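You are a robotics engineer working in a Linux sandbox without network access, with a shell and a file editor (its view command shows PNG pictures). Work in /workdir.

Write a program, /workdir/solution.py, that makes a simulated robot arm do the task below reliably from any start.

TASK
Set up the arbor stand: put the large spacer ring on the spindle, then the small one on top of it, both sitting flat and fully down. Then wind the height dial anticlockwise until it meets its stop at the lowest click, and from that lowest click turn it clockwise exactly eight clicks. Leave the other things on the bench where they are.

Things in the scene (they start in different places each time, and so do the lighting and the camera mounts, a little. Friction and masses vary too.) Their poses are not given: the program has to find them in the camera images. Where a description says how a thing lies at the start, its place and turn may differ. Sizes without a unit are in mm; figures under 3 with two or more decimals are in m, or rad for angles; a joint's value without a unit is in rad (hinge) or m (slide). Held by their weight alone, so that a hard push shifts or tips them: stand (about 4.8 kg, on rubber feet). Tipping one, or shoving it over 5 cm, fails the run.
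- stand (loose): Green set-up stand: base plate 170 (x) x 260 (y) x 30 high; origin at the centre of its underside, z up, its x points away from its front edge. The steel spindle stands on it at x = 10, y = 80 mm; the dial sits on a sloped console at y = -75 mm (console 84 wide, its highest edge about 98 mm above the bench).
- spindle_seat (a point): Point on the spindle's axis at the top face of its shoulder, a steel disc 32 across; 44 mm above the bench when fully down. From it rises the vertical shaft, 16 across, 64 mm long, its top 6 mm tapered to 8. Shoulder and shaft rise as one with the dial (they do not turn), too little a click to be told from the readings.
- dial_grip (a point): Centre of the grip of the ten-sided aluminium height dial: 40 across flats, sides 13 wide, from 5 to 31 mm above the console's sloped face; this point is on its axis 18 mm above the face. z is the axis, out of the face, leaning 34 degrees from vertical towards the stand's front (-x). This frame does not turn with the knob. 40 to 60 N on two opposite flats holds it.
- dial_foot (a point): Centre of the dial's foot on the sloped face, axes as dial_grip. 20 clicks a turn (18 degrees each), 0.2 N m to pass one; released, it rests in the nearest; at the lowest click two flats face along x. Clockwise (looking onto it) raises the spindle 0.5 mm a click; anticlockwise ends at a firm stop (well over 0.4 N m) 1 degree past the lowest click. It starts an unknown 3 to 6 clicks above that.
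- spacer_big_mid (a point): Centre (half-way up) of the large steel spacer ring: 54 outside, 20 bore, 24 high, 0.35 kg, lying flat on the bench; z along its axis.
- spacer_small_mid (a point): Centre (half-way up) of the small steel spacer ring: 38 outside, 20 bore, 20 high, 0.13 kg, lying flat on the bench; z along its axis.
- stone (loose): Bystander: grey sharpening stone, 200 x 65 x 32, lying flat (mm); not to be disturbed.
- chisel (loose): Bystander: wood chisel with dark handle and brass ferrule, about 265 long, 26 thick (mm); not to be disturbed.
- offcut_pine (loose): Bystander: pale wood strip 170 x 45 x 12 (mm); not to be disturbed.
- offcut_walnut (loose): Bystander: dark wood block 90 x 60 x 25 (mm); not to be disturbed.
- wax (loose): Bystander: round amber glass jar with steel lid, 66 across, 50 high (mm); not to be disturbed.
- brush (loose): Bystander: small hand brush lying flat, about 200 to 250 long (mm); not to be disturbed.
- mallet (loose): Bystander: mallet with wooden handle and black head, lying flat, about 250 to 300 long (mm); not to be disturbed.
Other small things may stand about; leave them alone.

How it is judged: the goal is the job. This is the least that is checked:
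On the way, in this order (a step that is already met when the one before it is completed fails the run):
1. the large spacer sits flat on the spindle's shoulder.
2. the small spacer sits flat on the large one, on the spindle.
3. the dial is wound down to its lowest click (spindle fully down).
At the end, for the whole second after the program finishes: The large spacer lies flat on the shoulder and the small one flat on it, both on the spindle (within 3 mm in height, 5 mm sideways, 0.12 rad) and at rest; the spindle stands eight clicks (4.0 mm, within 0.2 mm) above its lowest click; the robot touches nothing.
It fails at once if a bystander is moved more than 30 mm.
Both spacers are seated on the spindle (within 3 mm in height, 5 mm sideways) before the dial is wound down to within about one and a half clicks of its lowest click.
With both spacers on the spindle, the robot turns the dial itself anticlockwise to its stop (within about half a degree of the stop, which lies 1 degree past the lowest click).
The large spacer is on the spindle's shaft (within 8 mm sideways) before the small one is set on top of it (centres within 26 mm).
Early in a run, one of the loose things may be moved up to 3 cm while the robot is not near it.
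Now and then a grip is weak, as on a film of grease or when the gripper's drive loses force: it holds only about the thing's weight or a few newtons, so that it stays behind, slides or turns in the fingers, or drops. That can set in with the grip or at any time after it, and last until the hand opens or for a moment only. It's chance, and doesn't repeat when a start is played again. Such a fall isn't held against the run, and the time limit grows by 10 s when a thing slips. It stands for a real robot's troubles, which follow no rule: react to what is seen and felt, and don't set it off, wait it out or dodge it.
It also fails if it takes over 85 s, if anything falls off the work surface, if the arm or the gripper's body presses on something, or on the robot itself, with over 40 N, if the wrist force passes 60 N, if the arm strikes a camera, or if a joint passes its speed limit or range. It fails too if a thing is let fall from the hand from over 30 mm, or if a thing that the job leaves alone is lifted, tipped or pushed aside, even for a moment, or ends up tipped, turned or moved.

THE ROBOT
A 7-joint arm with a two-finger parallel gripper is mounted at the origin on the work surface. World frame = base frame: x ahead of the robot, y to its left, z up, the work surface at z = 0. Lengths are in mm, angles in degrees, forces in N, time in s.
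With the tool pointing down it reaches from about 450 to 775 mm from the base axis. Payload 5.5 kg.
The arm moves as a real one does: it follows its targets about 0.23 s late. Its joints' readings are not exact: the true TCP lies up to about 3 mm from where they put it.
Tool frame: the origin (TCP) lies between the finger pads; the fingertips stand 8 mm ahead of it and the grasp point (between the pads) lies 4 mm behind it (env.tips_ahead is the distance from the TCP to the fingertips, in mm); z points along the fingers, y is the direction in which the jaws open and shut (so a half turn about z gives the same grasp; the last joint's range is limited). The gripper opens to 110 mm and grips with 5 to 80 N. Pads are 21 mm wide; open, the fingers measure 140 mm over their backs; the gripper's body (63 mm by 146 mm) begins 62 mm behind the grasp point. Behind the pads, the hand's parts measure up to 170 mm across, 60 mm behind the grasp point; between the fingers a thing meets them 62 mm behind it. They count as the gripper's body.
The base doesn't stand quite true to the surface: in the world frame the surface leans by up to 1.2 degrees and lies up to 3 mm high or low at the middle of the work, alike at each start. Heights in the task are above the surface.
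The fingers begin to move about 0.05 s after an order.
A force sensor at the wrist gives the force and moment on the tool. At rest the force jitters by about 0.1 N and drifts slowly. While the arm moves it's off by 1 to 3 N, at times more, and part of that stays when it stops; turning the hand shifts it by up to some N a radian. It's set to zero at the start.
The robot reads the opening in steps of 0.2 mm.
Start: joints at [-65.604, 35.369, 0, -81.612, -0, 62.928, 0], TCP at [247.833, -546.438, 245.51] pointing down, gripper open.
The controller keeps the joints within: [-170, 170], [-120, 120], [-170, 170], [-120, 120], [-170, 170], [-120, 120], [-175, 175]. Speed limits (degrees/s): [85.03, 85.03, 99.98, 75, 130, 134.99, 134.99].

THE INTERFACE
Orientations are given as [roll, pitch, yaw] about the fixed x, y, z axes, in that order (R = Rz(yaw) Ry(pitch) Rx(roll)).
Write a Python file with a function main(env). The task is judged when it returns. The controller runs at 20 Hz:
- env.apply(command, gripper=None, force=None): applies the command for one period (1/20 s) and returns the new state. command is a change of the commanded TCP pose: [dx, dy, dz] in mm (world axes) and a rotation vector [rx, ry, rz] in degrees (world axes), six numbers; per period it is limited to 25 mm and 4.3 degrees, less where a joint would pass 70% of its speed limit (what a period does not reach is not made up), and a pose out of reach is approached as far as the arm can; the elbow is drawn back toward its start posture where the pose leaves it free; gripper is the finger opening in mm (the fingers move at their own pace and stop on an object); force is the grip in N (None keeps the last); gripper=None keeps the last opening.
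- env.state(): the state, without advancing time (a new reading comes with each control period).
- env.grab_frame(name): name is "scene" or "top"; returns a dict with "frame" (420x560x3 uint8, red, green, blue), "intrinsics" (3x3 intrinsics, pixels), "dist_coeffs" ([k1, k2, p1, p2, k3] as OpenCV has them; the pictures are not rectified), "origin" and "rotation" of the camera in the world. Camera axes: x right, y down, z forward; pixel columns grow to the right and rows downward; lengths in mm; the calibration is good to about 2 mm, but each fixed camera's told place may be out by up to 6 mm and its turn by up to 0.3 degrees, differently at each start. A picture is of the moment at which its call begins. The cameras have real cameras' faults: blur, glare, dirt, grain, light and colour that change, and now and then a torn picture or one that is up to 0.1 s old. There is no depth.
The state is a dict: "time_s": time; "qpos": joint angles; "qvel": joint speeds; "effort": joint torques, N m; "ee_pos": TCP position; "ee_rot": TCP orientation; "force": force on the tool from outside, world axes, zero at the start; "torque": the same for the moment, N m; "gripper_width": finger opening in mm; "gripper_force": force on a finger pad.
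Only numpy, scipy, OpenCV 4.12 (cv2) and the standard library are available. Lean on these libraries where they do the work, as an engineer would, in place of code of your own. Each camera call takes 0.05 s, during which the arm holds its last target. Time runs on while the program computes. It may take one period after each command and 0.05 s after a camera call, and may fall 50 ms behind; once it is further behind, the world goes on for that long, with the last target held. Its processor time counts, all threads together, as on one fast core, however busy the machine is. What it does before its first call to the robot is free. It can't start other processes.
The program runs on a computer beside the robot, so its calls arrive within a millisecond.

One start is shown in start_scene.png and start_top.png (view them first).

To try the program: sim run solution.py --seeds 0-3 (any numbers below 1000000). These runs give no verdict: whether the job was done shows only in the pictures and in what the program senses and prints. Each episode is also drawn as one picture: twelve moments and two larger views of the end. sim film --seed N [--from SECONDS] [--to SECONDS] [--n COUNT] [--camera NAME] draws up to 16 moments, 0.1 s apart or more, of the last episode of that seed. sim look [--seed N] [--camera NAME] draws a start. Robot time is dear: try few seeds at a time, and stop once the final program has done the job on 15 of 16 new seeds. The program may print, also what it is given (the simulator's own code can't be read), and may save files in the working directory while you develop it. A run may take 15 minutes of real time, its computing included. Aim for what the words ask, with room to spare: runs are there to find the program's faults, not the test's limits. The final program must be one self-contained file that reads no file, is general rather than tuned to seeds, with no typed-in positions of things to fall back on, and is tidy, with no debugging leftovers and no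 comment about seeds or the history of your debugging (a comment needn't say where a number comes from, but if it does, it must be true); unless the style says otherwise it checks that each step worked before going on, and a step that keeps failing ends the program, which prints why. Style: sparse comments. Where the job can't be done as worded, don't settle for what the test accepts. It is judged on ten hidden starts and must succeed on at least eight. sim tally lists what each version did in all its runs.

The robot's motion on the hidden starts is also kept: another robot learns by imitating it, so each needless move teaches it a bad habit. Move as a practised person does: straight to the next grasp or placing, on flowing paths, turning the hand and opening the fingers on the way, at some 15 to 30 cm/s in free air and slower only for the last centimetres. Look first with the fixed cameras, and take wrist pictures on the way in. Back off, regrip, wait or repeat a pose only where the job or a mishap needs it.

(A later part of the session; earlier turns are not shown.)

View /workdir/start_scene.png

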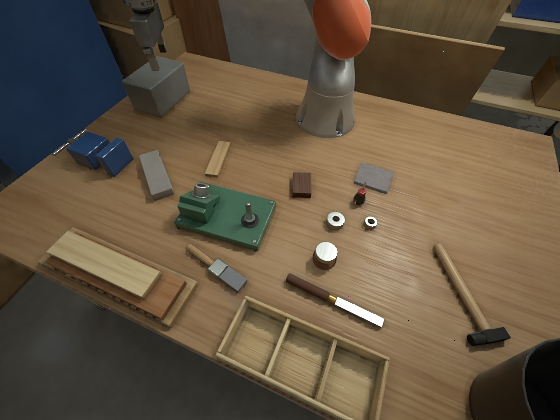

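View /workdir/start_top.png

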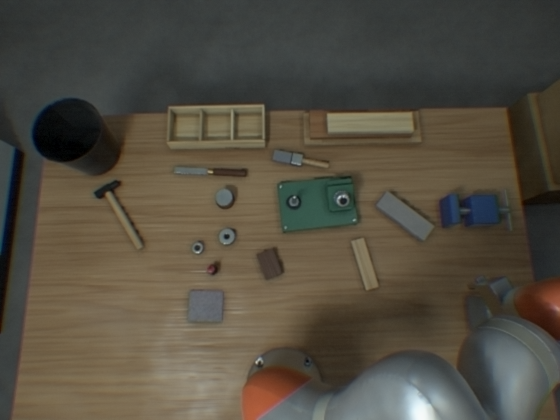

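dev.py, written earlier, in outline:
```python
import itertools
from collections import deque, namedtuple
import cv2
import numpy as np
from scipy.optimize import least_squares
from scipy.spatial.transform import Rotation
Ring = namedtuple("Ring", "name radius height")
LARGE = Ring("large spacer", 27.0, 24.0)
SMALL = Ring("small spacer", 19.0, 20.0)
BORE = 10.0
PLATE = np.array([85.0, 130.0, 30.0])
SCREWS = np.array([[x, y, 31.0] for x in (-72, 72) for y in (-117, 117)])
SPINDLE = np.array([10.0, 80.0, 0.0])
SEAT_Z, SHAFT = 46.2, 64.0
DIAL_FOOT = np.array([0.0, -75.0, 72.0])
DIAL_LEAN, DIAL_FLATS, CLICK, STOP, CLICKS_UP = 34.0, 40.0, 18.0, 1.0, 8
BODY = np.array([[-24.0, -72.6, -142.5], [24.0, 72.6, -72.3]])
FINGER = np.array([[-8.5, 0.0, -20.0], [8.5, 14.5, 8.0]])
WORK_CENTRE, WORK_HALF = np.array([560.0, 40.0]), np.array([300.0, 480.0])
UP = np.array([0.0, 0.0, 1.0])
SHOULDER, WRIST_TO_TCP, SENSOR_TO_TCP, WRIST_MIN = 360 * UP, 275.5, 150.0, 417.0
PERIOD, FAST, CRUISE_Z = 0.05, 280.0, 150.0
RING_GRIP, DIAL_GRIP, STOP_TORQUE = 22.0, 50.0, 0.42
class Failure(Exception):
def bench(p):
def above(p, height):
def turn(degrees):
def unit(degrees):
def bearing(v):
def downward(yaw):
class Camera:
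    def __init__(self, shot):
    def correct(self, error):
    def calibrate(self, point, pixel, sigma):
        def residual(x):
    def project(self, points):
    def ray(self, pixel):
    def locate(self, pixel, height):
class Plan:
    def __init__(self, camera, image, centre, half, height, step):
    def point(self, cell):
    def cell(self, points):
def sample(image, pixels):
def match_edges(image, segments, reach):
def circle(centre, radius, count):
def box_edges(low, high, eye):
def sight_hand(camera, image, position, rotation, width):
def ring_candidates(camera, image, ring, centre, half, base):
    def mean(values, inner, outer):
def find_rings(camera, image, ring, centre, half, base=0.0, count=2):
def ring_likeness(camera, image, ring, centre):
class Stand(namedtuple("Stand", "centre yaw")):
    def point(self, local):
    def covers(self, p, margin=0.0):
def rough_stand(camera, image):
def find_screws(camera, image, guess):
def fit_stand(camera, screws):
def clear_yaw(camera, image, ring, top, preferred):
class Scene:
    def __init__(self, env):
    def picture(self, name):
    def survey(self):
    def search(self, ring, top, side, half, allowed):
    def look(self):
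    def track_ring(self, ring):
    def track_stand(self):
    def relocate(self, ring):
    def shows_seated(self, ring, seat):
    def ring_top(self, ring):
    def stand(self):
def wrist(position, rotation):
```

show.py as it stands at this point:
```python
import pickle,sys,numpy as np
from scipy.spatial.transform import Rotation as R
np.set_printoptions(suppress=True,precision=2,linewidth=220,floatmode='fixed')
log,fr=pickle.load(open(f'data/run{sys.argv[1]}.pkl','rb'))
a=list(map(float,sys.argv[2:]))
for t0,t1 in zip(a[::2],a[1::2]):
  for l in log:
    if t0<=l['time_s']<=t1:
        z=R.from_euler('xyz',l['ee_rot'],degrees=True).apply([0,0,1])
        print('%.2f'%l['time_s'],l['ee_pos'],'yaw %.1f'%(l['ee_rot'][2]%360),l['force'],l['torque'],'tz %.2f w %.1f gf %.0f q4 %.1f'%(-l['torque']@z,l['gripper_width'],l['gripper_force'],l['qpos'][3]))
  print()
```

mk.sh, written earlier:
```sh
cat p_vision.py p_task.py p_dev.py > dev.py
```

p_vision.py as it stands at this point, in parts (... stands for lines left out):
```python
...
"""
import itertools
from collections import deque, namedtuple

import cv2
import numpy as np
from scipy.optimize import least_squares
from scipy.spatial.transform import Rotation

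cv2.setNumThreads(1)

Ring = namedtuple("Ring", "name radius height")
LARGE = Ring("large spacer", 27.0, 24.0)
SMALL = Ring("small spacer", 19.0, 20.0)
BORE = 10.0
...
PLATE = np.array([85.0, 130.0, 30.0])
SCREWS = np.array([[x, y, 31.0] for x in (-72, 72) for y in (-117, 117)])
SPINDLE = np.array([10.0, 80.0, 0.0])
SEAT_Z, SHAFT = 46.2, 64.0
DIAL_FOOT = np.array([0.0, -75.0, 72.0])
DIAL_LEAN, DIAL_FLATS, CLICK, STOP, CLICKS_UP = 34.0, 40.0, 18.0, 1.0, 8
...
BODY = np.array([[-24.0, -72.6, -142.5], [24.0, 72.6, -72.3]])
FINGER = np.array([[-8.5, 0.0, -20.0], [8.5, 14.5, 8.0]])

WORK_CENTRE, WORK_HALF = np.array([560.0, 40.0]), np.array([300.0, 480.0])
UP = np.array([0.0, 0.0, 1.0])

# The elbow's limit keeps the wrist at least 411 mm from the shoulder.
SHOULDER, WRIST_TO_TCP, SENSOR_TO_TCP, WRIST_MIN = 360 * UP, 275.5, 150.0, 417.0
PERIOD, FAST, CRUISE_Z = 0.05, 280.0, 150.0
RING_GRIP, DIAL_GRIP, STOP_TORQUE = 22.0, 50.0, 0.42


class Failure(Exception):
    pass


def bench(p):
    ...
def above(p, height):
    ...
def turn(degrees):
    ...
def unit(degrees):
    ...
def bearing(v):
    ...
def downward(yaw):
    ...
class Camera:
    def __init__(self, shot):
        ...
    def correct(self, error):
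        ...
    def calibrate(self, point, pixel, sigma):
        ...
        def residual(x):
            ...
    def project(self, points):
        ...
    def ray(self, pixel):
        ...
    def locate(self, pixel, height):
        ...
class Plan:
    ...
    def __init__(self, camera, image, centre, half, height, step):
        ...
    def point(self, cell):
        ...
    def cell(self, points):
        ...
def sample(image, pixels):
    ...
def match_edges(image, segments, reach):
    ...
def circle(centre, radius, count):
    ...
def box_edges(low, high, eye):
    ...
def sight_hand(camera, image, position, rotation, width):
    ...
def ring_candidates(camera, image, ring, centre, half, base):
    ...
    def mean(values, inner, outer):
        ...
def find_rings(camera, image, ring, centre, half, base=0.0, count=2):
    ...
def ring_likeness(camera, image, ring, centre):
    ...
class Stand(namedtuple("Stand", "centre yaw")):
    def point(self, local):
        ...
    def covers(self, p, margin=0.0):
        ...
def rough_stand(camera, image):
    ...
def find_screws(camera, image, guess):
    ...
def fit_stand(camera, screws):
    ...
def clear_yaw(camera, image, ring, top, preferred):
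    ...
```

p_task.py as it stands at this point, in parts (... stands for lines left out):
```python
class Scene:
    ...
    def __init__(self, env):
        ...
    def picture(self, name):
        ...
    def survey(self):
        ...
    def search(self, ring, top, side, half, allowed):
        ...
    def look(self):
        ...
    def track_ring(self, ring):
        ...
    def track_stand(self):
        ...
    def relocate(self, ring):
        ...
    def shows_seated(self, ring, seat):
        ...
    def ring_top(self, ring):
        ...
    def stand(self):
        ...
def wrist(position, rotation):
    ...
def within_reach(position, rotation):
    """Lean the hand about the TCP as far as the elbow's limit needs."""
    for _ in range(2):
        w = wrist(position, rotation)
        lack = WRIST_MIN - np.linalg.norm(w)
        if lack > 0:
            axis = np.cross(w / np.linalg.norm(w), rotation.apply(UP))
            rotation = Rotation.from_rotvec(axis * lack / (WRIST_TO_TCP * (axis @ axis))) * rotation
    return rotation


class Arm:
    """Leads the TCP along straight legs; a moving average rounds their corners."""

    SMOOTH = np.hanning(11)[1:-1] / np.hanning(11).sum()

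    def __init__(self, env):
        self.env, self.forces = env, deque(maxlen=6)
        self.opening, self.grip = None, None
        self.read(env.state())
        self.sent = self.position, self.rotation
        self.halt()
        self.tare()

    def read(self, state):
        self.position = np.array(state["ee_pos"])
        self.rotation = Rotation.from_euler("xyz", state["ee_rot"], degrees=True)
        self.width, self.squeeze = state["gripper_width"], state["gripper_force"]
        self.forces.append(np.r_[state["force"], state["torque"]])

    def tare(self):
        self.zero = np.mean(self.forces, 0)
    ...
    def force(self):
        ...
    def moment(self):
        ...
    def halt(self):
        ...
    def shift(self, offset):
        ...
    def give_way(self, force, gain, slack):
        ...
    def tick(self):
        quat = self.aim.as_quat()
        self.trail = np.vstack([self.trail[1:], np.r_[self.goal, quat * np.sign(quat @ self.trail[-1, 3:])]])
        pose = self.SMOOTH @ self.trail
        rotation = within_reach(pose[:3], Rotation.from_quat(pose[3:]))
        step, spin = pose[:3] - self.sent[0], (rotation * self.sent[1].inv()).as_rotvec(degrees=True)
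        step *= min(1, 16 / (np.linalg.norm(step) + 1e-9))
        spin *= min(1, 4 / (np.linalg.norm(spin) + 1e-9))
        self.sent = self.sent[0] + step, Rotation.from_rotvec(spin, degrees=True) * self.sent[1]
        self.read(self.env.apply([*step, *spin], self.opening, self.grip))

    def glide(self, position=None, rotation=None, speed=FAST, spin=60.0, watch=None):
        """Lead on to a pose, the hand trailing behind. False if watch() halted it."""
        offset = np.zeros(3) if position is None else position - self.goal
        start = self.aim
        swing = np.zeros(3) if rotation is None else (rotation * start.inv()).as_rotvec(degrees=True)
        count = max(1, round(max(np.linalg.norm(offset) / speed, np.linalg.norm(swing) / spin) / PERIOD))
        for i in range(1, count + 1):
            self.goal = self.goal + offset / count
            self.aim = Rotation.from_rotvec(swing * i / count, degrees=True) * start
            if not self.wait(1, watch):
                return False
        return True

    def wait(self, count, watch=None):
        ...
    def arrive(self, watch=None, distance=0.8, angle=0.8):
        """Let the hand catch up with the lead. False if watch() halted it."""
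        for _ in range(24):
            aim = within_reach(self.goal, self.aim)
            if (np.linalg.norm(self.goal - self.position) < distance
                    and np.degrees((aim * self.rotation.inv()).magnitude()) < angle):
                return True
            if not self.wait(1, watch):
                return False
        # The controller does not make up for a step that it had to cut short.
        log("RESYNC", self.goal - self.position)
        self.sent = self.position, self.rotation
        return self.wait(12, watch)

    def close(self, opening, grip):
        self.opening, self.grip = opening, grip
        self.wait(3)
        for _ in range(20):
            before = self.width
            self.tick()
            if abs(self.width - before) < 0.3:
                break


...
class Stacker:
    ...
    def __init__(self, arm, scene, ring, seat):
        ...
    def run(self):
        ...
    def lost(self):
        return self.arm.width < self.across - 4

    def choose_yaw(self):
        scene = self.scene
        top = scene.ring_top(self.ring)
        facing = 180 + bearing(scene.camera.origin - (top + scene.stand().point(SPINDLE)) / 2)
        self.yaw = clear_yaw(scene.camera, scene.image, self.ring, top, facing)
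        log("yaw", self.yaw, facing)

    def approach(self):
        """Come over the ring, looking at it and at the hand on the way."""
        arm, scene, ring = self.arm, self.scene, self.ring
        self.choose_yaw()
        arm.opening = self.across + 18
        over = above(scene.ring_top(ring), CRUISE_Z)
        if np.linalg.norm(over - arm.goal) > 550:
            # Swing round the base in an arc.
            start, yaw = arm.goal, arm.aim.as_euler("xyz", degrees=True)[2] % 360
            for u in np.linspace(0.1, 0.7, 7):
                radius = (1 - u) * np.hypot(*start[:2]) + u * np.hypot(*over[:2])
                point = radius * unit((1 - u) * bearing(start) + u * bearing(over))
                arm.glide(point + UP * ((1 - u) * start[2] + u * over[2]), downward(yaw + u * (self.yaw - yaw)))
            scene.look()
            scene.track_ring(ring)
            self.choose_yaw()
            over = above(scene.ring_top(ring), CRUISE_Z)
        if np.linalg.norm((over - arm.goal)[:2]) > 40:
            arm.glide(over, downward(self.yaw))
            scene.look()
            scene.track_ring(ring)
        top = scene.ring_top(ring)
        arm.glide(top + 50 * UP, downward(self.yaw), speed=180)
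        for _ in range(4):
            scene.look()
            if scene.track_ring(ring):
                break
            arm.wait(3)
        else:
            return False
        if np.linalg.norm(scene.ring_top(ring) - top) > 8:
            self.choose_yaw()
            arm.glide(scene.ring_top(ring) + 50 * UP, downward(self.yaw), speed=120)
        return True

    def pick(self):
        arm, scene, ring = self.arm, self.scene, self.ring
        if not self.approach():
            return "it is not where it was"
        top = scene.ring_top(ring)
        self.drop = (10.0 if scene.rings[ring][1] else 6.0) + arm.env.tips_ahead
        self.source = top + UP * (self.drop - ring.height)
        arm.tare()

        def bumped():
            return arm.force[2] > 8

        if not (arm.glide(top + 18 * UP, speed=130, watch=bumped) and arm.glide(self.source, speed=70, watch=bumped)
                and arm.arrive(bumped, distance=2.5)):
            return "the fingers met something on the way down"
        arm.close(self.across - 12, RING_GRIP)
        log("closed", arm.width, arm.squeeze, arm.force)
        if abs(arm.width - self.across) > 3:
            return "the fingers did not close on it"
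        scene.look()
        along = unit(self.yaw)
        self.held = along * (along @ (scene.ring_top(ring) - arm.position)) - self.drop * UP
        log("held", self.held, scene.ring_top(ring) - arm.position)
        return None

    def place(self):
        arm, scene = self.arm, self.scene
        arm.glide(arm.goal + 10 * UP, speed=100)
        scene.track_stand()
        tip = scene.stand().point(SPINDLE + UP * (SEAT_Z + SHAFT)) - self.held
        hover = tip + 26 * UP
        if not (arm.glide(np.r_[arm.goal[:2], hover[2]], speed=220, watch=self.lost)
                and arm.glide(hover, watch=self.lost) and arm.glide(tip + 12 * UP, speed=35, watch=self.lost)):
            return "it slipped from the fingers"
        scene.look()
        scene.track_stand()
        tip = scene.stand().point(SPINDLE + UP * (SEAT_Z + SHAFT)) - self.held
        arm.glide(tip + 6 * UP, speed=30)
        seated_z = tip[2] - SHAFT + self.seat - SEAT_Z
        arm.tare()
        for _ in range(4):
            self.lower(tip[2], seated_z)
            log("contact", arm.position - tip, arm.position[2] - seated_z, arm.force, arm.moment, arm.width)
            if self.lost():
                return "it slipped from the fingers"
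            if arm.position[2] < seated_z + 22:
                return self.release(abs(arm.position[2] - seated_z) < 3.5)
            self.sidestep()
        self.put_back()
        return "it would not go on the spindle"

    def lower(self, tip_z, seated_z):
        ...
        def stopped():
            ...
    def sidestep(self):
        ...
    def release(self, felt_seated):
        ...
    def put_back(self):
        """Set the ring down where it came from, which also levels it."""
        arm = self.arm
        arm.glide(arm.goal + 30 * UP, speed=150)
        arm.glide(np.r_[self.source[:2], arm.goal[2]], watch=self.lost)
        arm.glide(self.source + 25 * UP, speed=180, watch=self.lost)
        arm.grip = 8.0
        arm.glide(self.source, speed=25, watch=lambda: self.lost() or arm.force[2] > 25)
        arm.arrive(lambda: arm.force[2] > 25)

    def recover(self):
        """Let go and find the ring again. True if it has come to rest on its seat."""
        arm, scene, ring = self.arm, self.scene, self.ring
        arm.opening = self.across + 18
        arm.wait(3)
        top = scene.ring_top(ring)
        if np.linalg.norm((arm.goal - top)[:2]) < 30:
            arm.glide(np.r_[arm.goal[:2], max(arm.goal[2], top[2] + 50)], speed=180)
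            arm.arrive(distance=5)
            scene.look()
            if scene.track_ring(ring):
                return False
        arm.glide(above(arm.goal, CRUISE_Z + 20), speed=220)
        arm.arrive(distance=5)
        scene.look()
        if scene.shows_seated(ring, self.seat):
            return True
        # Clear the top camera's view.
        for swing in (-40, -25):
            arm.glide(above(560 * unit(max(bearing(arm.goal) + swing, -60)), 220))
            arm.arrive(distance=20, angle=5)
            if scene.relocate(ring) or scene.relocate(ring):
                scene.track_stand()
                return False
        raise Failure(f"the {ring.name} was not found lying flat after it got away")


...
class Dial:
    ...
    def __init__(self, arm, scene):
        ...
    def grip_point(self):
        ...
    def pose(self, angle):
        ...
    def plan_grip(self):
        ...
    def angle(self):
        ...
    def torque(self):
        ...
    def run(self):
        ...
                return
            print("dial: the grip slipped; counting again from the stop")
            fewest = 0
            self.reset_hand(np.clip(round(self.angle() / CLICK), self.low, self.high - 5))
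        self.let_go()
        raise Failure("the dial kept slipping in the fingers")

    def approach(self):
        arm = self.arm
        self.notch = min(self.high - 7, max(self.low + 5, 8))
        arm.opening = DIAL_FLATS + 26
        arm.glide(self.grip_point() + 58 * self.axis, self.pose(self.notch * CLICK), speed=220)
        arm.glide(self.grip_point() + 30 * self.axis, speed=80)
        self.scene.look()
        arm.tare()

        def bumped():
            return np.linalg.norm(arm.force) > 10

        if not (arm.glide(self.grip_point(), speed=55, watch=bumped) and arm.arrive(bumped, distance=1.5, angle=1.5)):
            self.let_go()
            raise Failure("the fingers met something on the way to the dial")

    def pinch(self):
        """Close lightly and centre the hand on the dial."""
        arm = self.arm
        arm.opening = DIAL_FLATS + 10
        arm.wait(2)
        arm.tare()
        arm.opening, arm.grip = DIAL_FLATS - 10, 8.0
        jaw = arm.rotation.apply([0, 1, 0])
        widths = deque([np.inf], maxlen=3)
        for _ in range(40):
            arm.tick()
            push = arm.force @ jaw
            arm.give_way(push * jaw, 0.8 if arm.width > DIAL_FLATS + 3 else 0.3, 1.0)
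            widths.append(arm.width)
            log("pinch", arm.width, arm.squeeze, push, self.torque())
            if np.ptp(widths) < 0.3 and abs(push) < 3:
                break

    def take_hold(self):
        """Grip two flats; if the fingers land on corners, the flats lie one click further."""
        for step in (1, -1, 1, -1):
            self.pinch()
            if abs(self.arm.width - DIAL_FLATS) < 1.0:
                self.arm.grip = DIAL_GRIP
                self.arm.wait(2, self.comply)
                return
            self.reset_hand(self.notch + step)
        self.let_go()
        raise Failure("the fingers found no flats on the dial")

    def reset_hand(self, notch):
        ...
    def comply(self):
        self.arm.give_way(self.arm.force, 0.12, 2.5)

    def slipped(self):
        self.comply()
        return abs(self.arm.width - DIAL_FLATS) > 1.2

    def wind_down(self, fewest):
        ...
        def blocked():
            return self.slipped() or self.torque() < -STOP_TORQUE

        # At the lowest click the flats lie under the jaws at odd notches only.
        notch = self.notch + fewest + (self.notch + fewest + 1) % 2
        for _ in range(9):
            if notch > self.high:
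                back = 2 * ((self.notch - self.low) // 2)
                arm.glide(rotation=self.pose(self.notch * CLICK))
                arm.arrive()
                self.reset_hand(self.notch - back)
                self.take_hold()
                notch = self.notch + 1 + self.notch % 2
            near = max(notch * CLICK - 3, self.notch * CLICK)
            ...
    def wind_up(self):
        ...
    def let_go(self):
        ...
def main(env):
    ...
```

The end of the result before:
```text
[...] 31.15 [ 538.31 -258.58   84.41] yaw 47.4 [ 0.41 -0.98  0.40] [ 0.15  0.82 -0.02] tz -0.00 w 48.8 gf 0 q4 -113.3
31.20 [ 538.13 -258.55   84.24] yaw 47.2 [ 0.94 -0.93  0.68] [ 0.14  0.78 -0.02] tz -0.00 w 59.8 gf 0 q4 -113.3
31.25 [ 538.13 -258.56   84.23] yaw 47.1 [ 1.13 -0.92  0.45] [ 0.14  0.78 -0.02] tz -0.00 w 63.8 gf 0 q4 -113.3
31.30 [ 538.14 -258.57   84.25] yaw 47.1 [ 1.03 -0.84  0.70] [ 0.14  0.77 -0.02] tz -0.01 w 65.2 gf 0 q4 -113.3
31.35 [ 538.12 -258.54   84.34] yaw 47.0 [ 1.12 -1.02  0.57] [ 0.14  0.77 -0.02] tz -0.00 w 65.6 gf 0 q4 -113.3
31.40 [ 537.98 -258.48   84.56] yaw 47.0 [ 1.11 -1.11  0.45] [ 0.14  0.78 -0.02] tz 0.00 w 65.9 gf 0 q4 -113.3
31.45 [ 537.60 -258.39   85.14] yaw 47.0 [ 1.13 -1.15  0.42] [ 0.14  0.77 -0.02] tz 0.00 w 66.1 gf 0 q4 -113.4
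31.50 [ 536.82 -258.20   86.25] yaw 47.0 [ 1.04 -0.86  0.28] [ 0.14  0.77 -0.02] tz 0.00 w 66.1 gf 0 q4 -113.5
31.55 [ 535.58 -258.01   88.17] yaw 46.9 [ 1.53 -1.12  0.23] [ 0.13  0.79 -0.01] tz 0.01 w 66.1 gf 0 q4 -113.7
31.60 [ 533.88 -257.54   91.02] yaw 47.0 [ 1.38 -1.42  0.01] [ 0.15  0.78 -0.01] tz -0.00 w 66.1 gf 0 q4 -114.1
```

```bash
cd /workdir; cat > js.py <<'E'
import pickle,sys,numpy as np
np.set_printoptions(suppress=True,precision=2,linewidth=220,floatmode='fixed')
log,fr=pickle.load(open(f'data/run{sys.argv[1]}.pkl','rb'))
lim=np.array([85,85,100,75,130,135,135])
last=None
for l in log[::2]:
    r=np.abs(l['qvel'])/lim
    if r.max()>float(sys.argv[2]): print('%.2f'%l['time_s'],r,l['qpos'].round(0),np.linalg.norm(l['cmd'][:3]).round(1))
E
python3 js.py 0 0.42
```

```text
22.90 [0.22 0.21 0.01 0.45 0.14 0.31 0.04] [-14.00  40.00  -0.00 -92.00   3.00  43.00  -7.00] 8.6
23.00 [0.28 0.20 0.04 0.49 0.17 0.37 0.02] [-16.00  38.00  -0.00 -96.00   5.00  38.00  -6.00] 8.6
23.10 [0.34 0.17 0.09 0.49 0.20 0.40 0.01] [-19.00  37.00   1.00 -99.00   8.00  33.00  -6.00] 8.6
23.20 [0.42 0.13 0.17 0.48 0.23 0.41 0.05] [ -22.00   35.00    2.00 -103.00   11.00   27.00   -7.00] 8.6
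23.30 [0.52 0.09 0.27 0.45 0.24 0.42 0.08] [ -26.00   34.00    4.00 -106.00   14.00   22.00   -7.00] 8.6
23.40 [0.61 0.04 0.37 0.40 0.23 0.41 0.10] [ -30.00   34.00    7.00 -110.00   17.00   16.00   -9.00] 7.9
23.50 [0.66 0.02 0.44 0.34 0.18 0.39 0.09] [ -36.00   34.00   11.00 -112.00   20.00   11.00  -10.00] 5.3
23.60 [0.60 0.09 0.42 0.25 0.10 0.34 0.04] [ -41.00   34.00   16.00 -115.00   21.00    6.00  -11.00] 3.5
```

```bash
cd /workdir; cat > ed.py <<'E'
def edit(path,*pairs):
    t=open(path).read()
    for a,b in pairs:
        assert t.count(a)==1,(t.count(a),a)
        t=t.replace(a,b)
    open(path,'w').write(t)
E
python3 - <<'E'
from ed import edit
edit('p_vision.py',("22.0, 50.0, 0.42","15.0, 50.0, 0.5"),("from scipy.spatial","from scipy.signal import lfilter\nfrom scipy.spatial"))
edit('p_task.py',
('''    SMOOTH = np.hanning(11)[1:-1] / np.hanning(11).sum()
''','''    SMOOTH = np.hanning(11)[1:-1] / np.hanning(11).sum()
    # Share of a step still to be made, by periods since it was sent; fitted to the arm's response.
    PENDING = 1 - lfilter([0, 0.06, 0.122, 0.011], [1, -1.092, 0.285], np.ones(20))
'''),
('''        self.opening, self.grip = None, None
''','''        self.opening, self.grip = None, None
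        self.steps = deque(np.zeros((len(self.PENDING), 6)), maxlen=len(self.PENDING))
'''),
('''    def read(self, state):
''','''    def read(self, state):
        self.time = state["time_s"]
'''),
('''        self.read(self.env.apply([*step, *spin], self.opening, self.grip))
''','''        state = self.env.apply([*step, *spin], self.opening, self.grip)
        self.steps.extendleft([np.zeros(6)] * (round((state["time_s"] - self.time) / PERIOD) - 1))
        self.steps.appendleft(np.r_[step, spin])
        self.read(state)
        self.reconcile()

    def reconcile(self):
        """The controller cuts steps short at its speed limits: find from the readings what it kept."""
        pending = self.PENDING @ np.array(self.steps)
        position, rotation = self.sent
        if self.squeeze < 1 or np.linalg.norm(pending[:3]) > 25:
            position = position + 0.2 * (self.position + pending[:3] - position)
        kept = Rotation.from_rotvec(pending[3:], degrees=True) * self.rotation
        self.sent = position, Rotation.from_rotvec(0.2 * (kept * rotation.inv()).as_rotvec()) * rotation
'''),
('''spin=60.0, watch=None):
        """Lead on to a pose, the hand trailing behind. False if watch() halted it."""''','''spin=60.0, watch=None, unless=None):
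        """Lead on to a pose, the hand trailing behind. False if watch() halted it or unless() let it run out."""'''),
('''            if not self.wait(1, watch):
                return False
        return True

    def wait''','''            if not self.wait(1, watch) or (unless and unless()):
                return False
        return True

    def wait'''),
('''        for _ in range(24):''','''        for _ in range(40):'''),
('''        # The controller does not make up for a step that it had to cut short.
        log("RESYNC", self.goal - self.position)
        self.sent = self.position, self.rotation
        return self.wait(12, watch)
''','''        raise Failure("the arm did not reach its target")
'''),
('''        self.opening, self.grip = opening, grip
        self.wait(3)
''','''        self.opening, self.grip = opening, grip
        self.wait(2)
'''),
('''            if abs(self.width - before) < 0.3:
                break''','''            if self.squeeze > 0.8 * grip or abs(self.width - before) < 0.3:
                break'''),
('''self.across - 4
''','''self.across - 6

    def weak(self):
        return self.arm.squeeze < RING_GRIP / 2
'''),
('''        top = scene.ring_top(ring)
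        arm.glide(top + 50 * UP, downward(self.yaw), speed=180)
''','''        top = scene.ring_top(ring)
        arm.glide(top + 50 * UP, downward(self.yaw), speed=200)
'''),
('''        if not self.approach():
''','''        if not self.straddles() and not self.approach():
'''),
('''    def approach(self):
        """Come over''','''    def straddles(self):
        offset = self.arm.goal - self.scene.ring_top(self.ring)
        return np.hypot(*offset[:2]) < 5 and offset[2] < 60

    def approach(self):
        """Come over'''),
('''        if not (arm.glide(top + 18 * UP, speed=130, watch=bumped) and arm.glide(self.source, speed=70, watch=bumped)
                and arm.arrive(bumped, distance=2.5)):
            return "the fingers met something on the way down"
        arm.close(self.across - 12, RING_GRIP)
''','''        if not (arm.glide(np.r_[top[:2], min(arm.goal[2], top[2] + 15)], speed=150, watch=bumped)
                and arm.glide(self.source - UP, speed=80, watch=bumped) and arm.arrive(bumped, distance=2.5)):
            return "the fingers met something on the way down"
        arm.shift(1.2 * UP)
        arm.close(self.across - 12, RING_GRIP)
'''),
("abs(arm.width - self.across) > 3:","abs(arm.width - self.across) > 4:"),
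('''        arm.glide(arm.goal + 10 * UP, speed=100)
        scene.track_stand()
''','''        arm.glide(arm.goal + 6 * UP, speed=120)
        scene.track_stand()
'''),
('''        if not (arm.glide(np.r_[arm.goal[:2], hover[2]], speed=220, watch=self.lost)
                and arm.glide(hover, watch=self.lost) and arm.glide(tip + 12 * UP, speed=35, watch=self.lost)):
            return''','''        if not arm.glide(np.r_[arm.goal[:2], hover[2]], speed=220, unless=self.weak):
            self.set_down()
            return "the grip gave way"
        if not (arm.glide(hover, unless=self.lost) and arm.glide(tip + 12 * UP, speed=35, unless=self.lost)):
            return'''),
('''        arm.glide(np.r_[self.source[:2], arm.goal[2]], watch=self.lost)
        arm.glide(self.source + 25 * UP, speed=180, watch=self.lost)
        arm.grip = 8.0
        arm.glide(self.source, speed=25, watch=lambda: self.lost() or arm.force[2] > 25)
        arm.arrive(lambda: arm.force[2] > 25)
''','''        if arm.glide(np.r_[self.source[:2], arm.goal[2]], unless=self.lost):
            self.set_down()

    def set_down(self):
        arm = self.arm

        def pressing():
            return arm.force[2] > 20

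        if self.lost():
            return
        arm.grip = 8.0
        arm.goal = np.r_[self.source[:2], min(arm.goal[2], arm.position[2] + 25)]
        if (arm.glide(self.source + UP * min(20, arm.goal[2] - self.source[2]), speed=200, unless=self.lost)
                and arm.glide(self.source, speed=50, watch=pressing, unless=self.lost)):
            arm.arrive(pressing, distance=1.5)
'''),
('''        """Set the ring down where it came from, which also levels it."""''','''        """Setting the ring down where it came from also levels it."""'''),
('''            arm.glide(np.r_[arm.goal[:2], max(arm.goal[2], top[2] + 50)], speed=180)
            arm.arrive(distance=5)
            scene.look()
            if scene.track_ring(ring):
                return False
''','''            for height in arm.goal[2], max(arm.goal[2], top[2] + 55):
                arm.glide(np.r_[arm.goal[:2], height], speed=180)
                arm.arrive(distance=5)
                scene.look()
                if scene.track_ring(ring):
                    return False
'''),
("self.pose(self.notch * CLICK), speed=220)","self.pose(self.notch * CLICK), speed=220, spin=50)"),
("self.arm.give_way(self.arm.force, 0.12, 2.5)","self.arm.give_way(self.arm.force, 0.15, 1.5)"),
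('''                self.arm.wait(2, self.comply)
''','''                self.arm.wait(2, self.comply)
                self.clamped = self.arm.width
'''),
("return abs(self.arm.width - DIAL_FLATS) > 1.2","return abs(self.arm.width - self.clamped) > 1.0 or self.arm.squeeze < DIAL_GRIP / 2"),
("near = max(notch * CLICK - 3,","near = max(notch * CLICK - 4,"),
)
E
sh mk.sh; time sim run dev.py --seeds 9-10
```

```text
seed 9: ran (31.22 s, 0.28 s of it while the program computed)
  peaks (forces smoothed over 0.04 s; joint_speed as a share of its limit): {'wrist_N': 21.37, 'joint_speed': 0.67}
  printed:
    0.38 yaw 175.78 195.78
    2.88 hand [ 561.55 -122.37  189.28] [ 1.  -1.1] True
    2.88 ring 5.862557 [492.86 267.8   22.39]
    2.88 yaw 174.38 194.38
    3.98 hand [525.07 155.36 160.14] [0.3 0.7] True
    3.98 ring 5.4505754 [490.99 266.97  22.37]
    4.42 hand [497.46 249.2  140.66] [-0.6 -0.5] True
    4.42 ring 5.757024 [491.89 267.91  22.38]
    5.67 closed 54.21 15.01 [-0.94 -1.46  0.65]
    5.72 hand [491.77 267.77  12.36] [0. 0.] False
    5.72 held [  0.11  -0.01 -14.  ] [ 0.12  0.13 10.02]
    5.78 stand True Stand(centre=array([ 650.31, -159.81]), yaw=np.float64(7.13298791897882))
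    8.18 hand [641.17 -60.74 146.25] [1.3 0.6] True
    8.18 stand True Stand(centre=array([ 649.97, -160.7 ]), yaw=np.float64(7.001313331600279))
    10.22 contact [ -0.98  -0.63 -60.93] 3.07 [-5.29  0.64 23.27] [0.08 0.08 0.02] 53.54
    10.43 hand [648.69 -80.78  60.04] [0.8 0.4] False
    10.82 seated? [ 0.4 -0.3] 2.4297147
    10.82 yaw 157.09 187.09
    12.62 hand [523.42 266.66 148.5 ] [-0.5 -0.3] True
    12.62 ring 9.299062 [483.4  377.55  18.78]
    13.07 hand [489.45 359.32 138.61] [-0.3  0. ] True
    13.07 ring 10.419839 [483.39 377.68  18.78]
    14.32 closed 37.18 15.0 [-0.07 -0.62 -0.81]
    14.38 hand [483.25 377.59  12.64] [0. 0.] False
    14.38 held [  0.09  -0.04 -14.  ] [0.13 0.06 6.14]
    14.43 stand True Stand(centre=array([ 650.04, -163.79]), yaw=np.float64(6.93125040860476))
    17.23 hand [642.73 -64.17 146.17] [0.  0.3] True
    17.23 stand True Stand(centre=array([ 649.84, -163.62]), yaw=np.float64(6.823656801543804))
    19.23 contact [ -0.49   0.   -39.84] 0.16 [-0.15  3.24 14.75] [ 0.05 -0.14 -0.  ] 37.18
    19.43 hand [649.13 -83.19  81.35] [0.3 0.1] False
    19.73 seated? [-0.3  2.3] 1.3734986
    19.73 dial plan 0.0 2 16
    20.88 hand [ 622.86 -217.19  131.05] [0.  0.3] True
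    22.12 pinch 52.86 0.0 -0.12 0.0
    22.18 pinch 42.11 0.0 -0.11 0.0
    22.23 pinch 40.1 8.01 3.91 0.01
    22.27 pinch 40.1 8.01 5.06 0.01
    22.32 pinch 40.1 8.02 5.01 0.01
    22.38 pinch 40.1 8.02 4.95 0.02
    22.43 pinch 40.1 8.02 4.68 0.01
    22.48 pinch 40.1 8.02 4.45 0.01
    22.52 pinch 40.1 8.02 4.15 0.01
    22.57 pinch 40.1 8.02 3.78 0.01
    22.62 pinch 40.1 8.02 3.47 0.01
    22.68 pinch 40.1 8.02 3.13 0.01
    22.73 pinch 40.1 8.02 2.7 0.01
    25.93 stop 235.64 234.0 -0.92 39.65
    done: both spacers seated, dial eight clicks above its lowest
    saved run 2
seed 10: ran (30.9 s, 0.25 s of it while the program computed)
  peaks (forces smoothed over 0.04 s; joint_speed as a share of its limit): {'wrist_N': 17.91, 'joint_speed': 0.66}
  printed:
    0.35 yaw 184.68 184.68
    3.20 hand [592.7  -14.18 187.92] [1.8 1.2] True
    3.20 ring 14.615266 [436.56 395.9   22.62]
    3.20 yaw 184.94 184.94
    4.45 hand [489.42 292.96 158.86] [-0.9  0. ] True
    4.45 ring 13.905408 [436.27 397.94  22.62]
    4.90 hand [444.76 379.21 140.66] [0. 0.] True
    4.90 ring 13.112276 [436.27 397.94  22.62]
    6.20 closed 54.43 15.0 [-0.38 -0.34 -0.93]
    6.25 hand [436.16 397.83  12.48] [0. 0.] False
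    6.25 held [  0.12   0.01 -14.  ] [ 0.11  0.11 10.14]
    6.30 stand True Stand(centre=array([ 559.62, -160.33]), yaw=np.float64(-8.939110043004916))
    9.15 hand [575.33 -63.54 145.84] [ 0.3 -0.2] True
    9.15 stand True Stand(centre=array([ 560.28, -160.12]), yaw=np.float64(-8.854606382674344))
    11.45 contact [ -0.86  -0.27 -63.92] 0.08 [-1.21  2.78 17.04] [-0.07 -0.    0.01] 54.43
    11.65 hand [581.04 -83.08  57.08] [0. 0.] False
    12.05 seated? [-0.3 -0.4] 1.9612226
    12.05 yaw 168.3 198.3
    13.10 hand [558.86  80.12 147.76] [0. 0.] True
    13.10 ring 7.9623694 [527.64 208.83  18.32]
    13.55 hand [542.29 180.66 138.13] [0. 0.] True
    13.55 ring 7.7381086 [527.64 208.83  18.32]
    14.75 closed 37.18 15.01 [-0.77 -0.66  0.18]
    14.80 hand [527.48 208.72  12.32] [0. 0.] False
    14.80 held [  0.12  -0.03 -14.  ] [0.15 0.11 6.  ]
    14.85 stand True Stand(centre=array([ 560.24, -160.24]), yaw=np.float64(-8.885504542908365))
    16.95 hand [578.08 -62.57 145.84] [0.2 0.1] True
    16.95 stand True Stand(centre=array([ 560.3 , -160.06]), yaw=np.float64(-8.851950298126699))
    18.90 contact [ -0.91  -0.02 -39.51] 0.49 [ 0.75  2.45 10.24] [ 0.02 -0.08  0.01] 37.18
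    19.10 hand [580.99 -82.66  81.43] [0. 0.] False
    19.40 seated? [-1.5  0.6] 1.71955
    19.40 dial plan 0.0 2 16
    20.75 hand [ 517.22 -208.98  130.66] [-0.3  0.4] True
    22.00 pinch 52.86 0.0 -0.12 -0.0
    22.05 pinch 42.11 0.0 -0.17 0.0
    22.10 pinch 40.1 8.0 2.8 -0.0
    22.15 pinch 40.1 8.01 3.6 -0.01
    22.20 pinch 40.1 8.02 4.11 0.0
    22.25 pinch 40.1 8.02 4.28 -0.01
    22.30 pinch 40.1 8.02 4.15 -0.0
    22.35 pinch 40.1 8.02 3.64 0.01
    22.40 pinch 40.1 8.02 2.85 0.0
    25.60 stop 235.65 234.0 -0.8 39.65
    done: both spacers seated, dial eight clicks above its lowest
    saved run 1
seed 9 drawn, picture: /workdir/pics/film_33_9.png
seed 10 drawn, picture: /workdir/pics/film_33_10.png
2 run

real	1m8.058s
user	0m0.035s
sys	0m0.013s
```

```bash
cd /workdir; cat > t4.py <<'E'
import dev,pickle,sys
from dev import *
np.set_printoptions(suppress=True,precision=1,linewidth=220,floatmode='fixed')
for k in sys.argv[1:]:
    log,fr=pickle.load(open(f'data/run{k}.pkl','rb'));T=np.array([l['time_s'] for l in log]);P=np.array([l['ee_pos'] for l in log])
    print('run',k)
    for n,s,f in fr[2:]:
        if n!='scene':continue
        c=Camera(f);R=Rotation.from_euler('xyz',s['ee_rot'],degrees=True)
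        r=sight_hand(c,np.float32(f['frame']),s['ee_pos'],R,s['gripper_width'])
        i=np.searchsorted(T,s['time_s']+.01)-1
        if r: print('%.2f'%s['time_s'],s['ee_pos'],'yaw %.0f'%s['ee_rot'][2],'res',r[1]-c.project(r[0]),'px/tick',c.project(P[i])-c.project(P[i-1]))
        else: print(None)
E
python3 t4.py 0 1 2; python3 show.py 2 8.2 10.5 | cut -c1-130
```

```text
run 0
2.70 [ 599.2 -100.2  189.4] yaw 148 res [ 0.5 -2.2] px/tick [4.5 2.8]
3.85 [564.1 206.0 159.9] yaw 159 res [-0.1 -2.2] px/tick [5.5 1.0]
4.35 [538.8 309.2 136.9] yaw 162 res [-0.2 -2.5] px/tick [2.0 1.6]
5.75 [543.4 334.2  13.6] yaw 162 res [ 0.2 -2.3] px/tick [0.0 0.0]
8.45 [586.1 -91.0 145.6] yaw 162 res [ 0.8 -2.2] px/tick [-2.7 -0.6]
10.90 [ 587.8 -111.5   57.2] yaw 162 res [ 0.7 -2.3] px/tick [ 0.0 -0.0]
12.65 [510.5 117.5 147.9] yaw 172 res [-0.3 -2.5] px/tick [5.1 0.3]
13.15 [476.5 214.4 134.1] yaw 177 res [ 0.0 -2.4] px/tick [1.7 1.2]
14.55 [471.6 226.6  12.6] yaw 177 res [ 0.1 -2.1] px/tick [0.0 0.0]
16.00 [471.7 226.7  64.6] yaw 177 res [ 0.0 -2.2] px/tick [ 0.1 -0.3]
16.10 [471.7 226.7  66.5] yaw 177 res [ 0.1 -2.4] px/tick [ 0.2 -0.4]
17.45 [470.5 226.6  12.8] yaw 177 res [ 0.2 -2.3] px/tick [0.0 0.0]
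19.85 [582.8 -92.3 145.8] yaw 177 res [ 0.7 -2.4] px/tick [-2.9 -0.0]
22.00 [ 588.9 -111.2   81.3] yaw 177 res [ 0.8 -2.1] px/tick [ 0.0 -0.0]
23.65 [ 518.3 -233.5  129.5] yaw 134 res [ 0.7 -1.6] px/tick [-1.0 -0.8]
run 1
3.15 [592.7 -14.2 187.9] yaw 156 res [1.8 1.2] px/tick [5.1 2.2]
4.40 [489.4 293.0 158.9] yaw 177 res [0.7 1.2] px/tick [ 5.2 -0.0]
4.85 [444.8 379.2 140.7] yaw -176 res [0.6 1.2] px/tick [2.1 0.9]
6.20 [436.2 397.8  12.5] yaw -175 res [0.8 1.0] px/tick [0.0 0.0]
9.10 [575.3 -63.5 145.8] yaw -175 res [2.0 1.0] px/tick [-3.0 -0.1]
11.60 [581.0 -83.1  57.1] yaw -175 res [1.5 0.7] px/tick [ 0.0 -0.1]
13.05 [558.9  80.1 147.8] yaw 175 res [1.4 1.1] px/tick [5.3 1.1]
13.50 [542.3 180.7 138.1] yaw 169 res [1.1 1.0] px/tick [3.0 1.4]
14.75 [527.5 208.7  12.3] yaw 168 res [1.0 0.8] px/tick [-0.0  0.0]
16.90 [578.1 -62.6 145.8] yaw 168 res [1.8 1.0] px/tick [-3.0 -0.4]
19.05 [581.0 -82.7  81.4] yaw 168 res [1.6 0.9] px/tick [ 0.1 -0.1]
20.70 [ 517.2 -209.0  130.7] yaw 136 res [1.6 1.4] px/tick [-1.1 -0.7]
run 2
2.83 [ 561.5 -122.4  189.3] yaw 150 res [ 1.0 -1.1] px/tick [4.0 2.4]
3.92 [525.1 155.4 160.1] yaw 168 res [ 1.2 -0.5] px/tick [5.4 0.9]
4.38 [497.5 249.2 140.7] yaw 173 res [ 0.6 -0.8] px/tick [2.5 1.3]
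5.67 [491.8 267.8  12.4] yaw 174 res [ 0.8 -0.7] px/tick [-0.0  0.0]
8.12 [641.2 -60.7 146.2] yaw 174 res [ 2.3 -0.3] px/tick [-3.2  0.2]
10.38 [648.7 -80.8  60.0] yaw 174 res [ 2.2 -0.3] px/tick [ 0.0 -0.1]
12.57 [523.4 266.7 148.5] yaw 161 res [ 0.5 -0.9] px/tick [5.6 0.3]
13.03 [489.4 359.3 138.6] yaw 158 res [ 0.3 -1.0] px/tick [2.4 1.1]
14.32 [483.3 377.6  12.6] yaw 157 res [ 0.7 -0.8] px/tick [-0.0  0.0]
17.18 [642.7 -64.2 146.2] yaw 157 res [ 2.0 -0.2] px/tick [-3.2 -0.0]
19.38 [649.1 -83.2  81.4] yaw 157 res [ 2.3 -0.2] px/tick [ 0.0 -0.1]
20.82 [ 622.9 -217.2  131.1] yaw 148 res [2.3 0.7] px/tick [-1.9 -0.8]
8.22 [645.30 -70.75 144.11] yaw 174.4 [ 1.16 -1.01 -4.28] [-0.11 -0.04 -0.00] tz -0.00 w 53.5 gf 15 q4 -74.7
8.28 [646.46 -73.71 143.03] yaw 174.4 [ 0.51 -1.02 -3.87] [-0.07 -0.03 -0.01] tz -0.01 w 53.5 gf 15 q4 -74.4
8.32 [647.30 -75.71 141.92] yaw 174.4 [ 0.12 -0.34 -3.81] [-0.05 -0.03  0.00] tz 0.00 w 53.5 gf 15 q4 -74.2
8.38 [647.89 -77.08 140.68] yaw 174.4 [-0.06 -0.32 -3.85] [-0.03 -0.02  0.00] tz 0.00 w 53.5 gf 15 q4 -74.0
8.43 [648.26 -77.96 139.28] yaw 174.4 [-0.22  0.16 -4.22] [-0.01 -0.01  0.00] tz 0.00 w 53.5 gf 15 q4 -73.9
8.47 [648.49 -78.61 137.78] yaw 174.4 [-0.28  0.31 -3.62] [-0.01 -0.01  0.00] tz 0.00 w 53.5 gf 15 q4 -73.9
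8.53 [648.67 -79.08 136.27] yaw 174.4 [-0.58  0.08 -3.60] [ 0.01 -0.00 -0.00] tz -0.00 w 53.5 gf 15 q4 -73.9
8.57 [648.73 -79.40 134.73] yaw 174.4 [-0.32  0.28 -3.78] [ 0.00 -0.00 -0.00] tz -0.00 w 53.5 gf 15 q4 -73.9
8.62 [648.78 -79.69 133.25] yaw 174.4 [-0.31  0.56 -3.90] [ 0.00 -0.01  0.00] tz 0.00 w 53.5 gf 15 q4 -73.9
8.68 [648.81 -79.92 131.77] yaw 174.4 [-0.07  0.68 -4.12] [ 0.00 -0.01  0.01] tz 0.01 w 53.5 gf 15 q4 -73.9
8.72 [648.81 -80.04 130.34] yaw 174.4 [-0.29  0.64 -3.72] [0.01 0.00 0.00] tz 0.00 w 53.5 gf 15 q4 -73.9
8.78 [648.83 -80.20 129.02] yaw 174.4 [-0.07  0.58 -3.83] [0.01 0.00 0.00] tz 0.00 w 53.5 gf 15 q4 -73.9
8.82 [648.83 -80.36 127.73] yaw 174.4 [-0.15  0.30 -4.06] [0.00 0.00 0.01] tz 0.01 w 53.5 gf 15 q4 -73.9
8.88 [648.84 -80.46 126.52] yaw 174.4 [ 0.27  0.56 -4.20] [0.01 0.00 0.00] tz 0.00 w 53.5 gf 15 q4 -74.0
8.93 [648.85 -80.52 125.36] yaw 174.4 [ 0.05  0.67 -3.96] [0.01 0.00 0.01] tz 0.01 w 53.5 gf 15 q4 -74.0
8.97 [648.84 -80.46 124.18] yaw 174.4 [-0.07  0.47 -4.28] [0.01 0.00 0.01] tz 0.01 w 53.5 gf 15 q4 -74.0
9.03 [648.82 -80.52 123.07] yaw 174.4 [-0.40  0.39 -4.28] [0.01 0.00 0.00] tz 0.00 w 53.5 gf 15 q4 -74.0
9.07 [648.82 -80.53 121.95] yaw 174.4 [-0.55  0.49 -4.08] [ 0.01 -0.01  0.00] tz 0.00 w 53.5 gf 15 q4 -74.0
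9.12 [648.85 -80.56 120.82] yaw 174.4 [-0.49  0.16 -3.69] [ 0.01 -0.01 -0.00] tz -0.00 w 53.5 gf 15 q4 -74.0
9.18 [648.80 -80.61 119.56] yaw 174.4 [-0.17  0.65 -3.38] [ 0.01 -0.00  0.00] tz 0.00 w 53.5 gf 15 q4 -74.1
9.22 [648.86 -80.58 118.24] yaw 174.4 [ 0.32  0.27 -3.11] [-0.04 -0.08 -0.00] tz -0.00 w 53.5 gf 15 q4 -74.1
9.28 [648.91 -80.61 116.58] yaw 174.4 [ 0.19 -0.05 -3.31] [-0.04 -0.08  0.00] tz 0.00 w 53.5 gf 15 q4 -74.1
9.32 [648.93 -80.59 114.53] yaw 174.4 [ 0.02  0.10 -4.00] [-0.04 -0.09  0.01] tz 0.01 w 53.5 gf 15 q4 -74.1
9.38 [648.94 -80.63 112.05] yaw 174.4 [ 0.25  0.53 -3.61] [-0.04 -0.10  0.00] tz 0.00 w 53.5 gf 15 q4 -74.1
9.43 [648.93 -80.63 109.07] yaw 174.4 [-0.14 -0.41 -3.50] [-0.06 -0.12  0.01] tz 0.01 w 53.5 gf 15 q4 -74.2
9.47 [648.98 -80.63 105.77] yaw 174.4 [ 0.50 -0.58 -3.37] [-0.08 -0.14  0.01] tz 0.01 w 53.5 gf 15 q4 -74.2
9.53 [648.98 -80.67 102.10] yaw 174.4 [ 0.37 -0.45 -3.71] [-0.10 -0.17  0.00] tz 0.00 w 53.5 gf 15 q4 -74.2
9.57 [648.98 -80.62  98.20] yaw 174.4 [ 0.33 -0.53 -3.68] [-0.12 -0.19  0.01] tz 0.01 w 53.5 gf 15 q4 -74.2
9.62 [649.01 -80.66  94.11] yaw 174.4 [ 0.19 -0.03 -3.37] [-0.13 -0.20  0.01] tz 0.01 w 53.5 gf 15 q4 -74.2
9.68 [649.02 -80.66  89.95] yaw 174.4 [ 0.78 -0.15 -3.72] [-0.12 -0.22  0.01] tz 0.01 w 53.5 gf 15 q4 -74.2
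9.72 [649.01 -80.64  85.71] yaw 174.4 [ 0.73 -0.46 -3.37] [-0.13 -0.23  0.00] tz 0.00 w 53.5 gf 15 q4 -74.2
9.78 [649.00 -80.66  81.53] yaw 174.4 [ 1.22 -0.67 -3.32] [-0.13 -0.26  0.00] tz 0.00 w 53.5 gf 15 q4 -74.2
9.82 [648.99 -80.69  77.53] yaw 174.4 [ 1.45 -0.84 -3.58] [-0.16 -0.29  0.01] tz 0.01 w 53.5 gf 15 q4 -74.2
9.88 [649.01 -80.65  73.86] yaw 174.4 [ 1.68 -1.30 -3.46] [-0.17 -0.32  0.01] tz 0.01 w 53.5 gf 15 q4 -74.2
9.93 [649.01 -80.69  70.64] yaw 174.4 [ 1.55 -0.57 -3.59] [-0.20 -0.36  0.01] tz 0.01 w 53.5 gf 15 q4 -74.2
9.97 [649.00 -80.69  67.93] yaw 174.4 [ 1.99 -0.57 -4.35] [-0.22 -0.39  0.01] tz 0.01 w 53.5 gf 15 q4 -74.2
10.03 [648.99 -80.70  65.73] yaw 174.4 [ 1.93 -0.69 -4.46] [-0.22 -0.41  0.01] tz 0.01 w 53.5 gf 15 q4 -74.2
10.07 [648.97 -80.69  64.01] yaw 174.4 [ 1.52 -0.80 -3.81] [-0.23 -0.41 -0.00] tz -0.00 w 53.5 gf 15 q4 -74.2
10.12 [648.95 -80.71  62.67] yaw 174.4 [ 1.61 -0.73 -3.59] [-0.22 -0.40  0.01] tz 0.01 w 53.5 gf 15 q4 -74.2
10.18 [649.01 -80.72  61.67] yaw 174.4 [ 1.71 -0.65 -3.52] [-0.21 -0.40  0.01] tz 0.01 w 53.5 gf 15 q4 -74.1
10.22 [649.05 -80.70  61.05] yaw 174.4 [-4.65 -0.21 19.56] [0.08 0.83 0.03] tz 0.03 w 53.5 gf 15 q4 -74.1
10.28 [649.22 -80.76  60.78] yaw 174.4 [-4.96 -0.82 26.28] [-0.03  0.97 -0.02] tz -0.02 w 53.5 gf 15 q4 -74.1
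10.32 [649.05 -80.69  60.10] yaw 174.4 [ 0.02  0.47 -1.23] [0.01 0.01 0.01] tz 0.01 w 62.3 gf 0 q4 -74.1
10.38 [648.69 -80.78  60.04] yaw 174.4 [-0.14  0.34 -0.60] [ 0.01  0.02 -0.00] tz -0.00 w 68.5 gf 0 q4 -74.2
10.47 [648.37 -81.00  60.70] yaw 174.4 [-0.28  0.41 -0.26] [0.00 0.01 0.01] tz 0.01 w 71.7 gf 0 q4 -74.3
```

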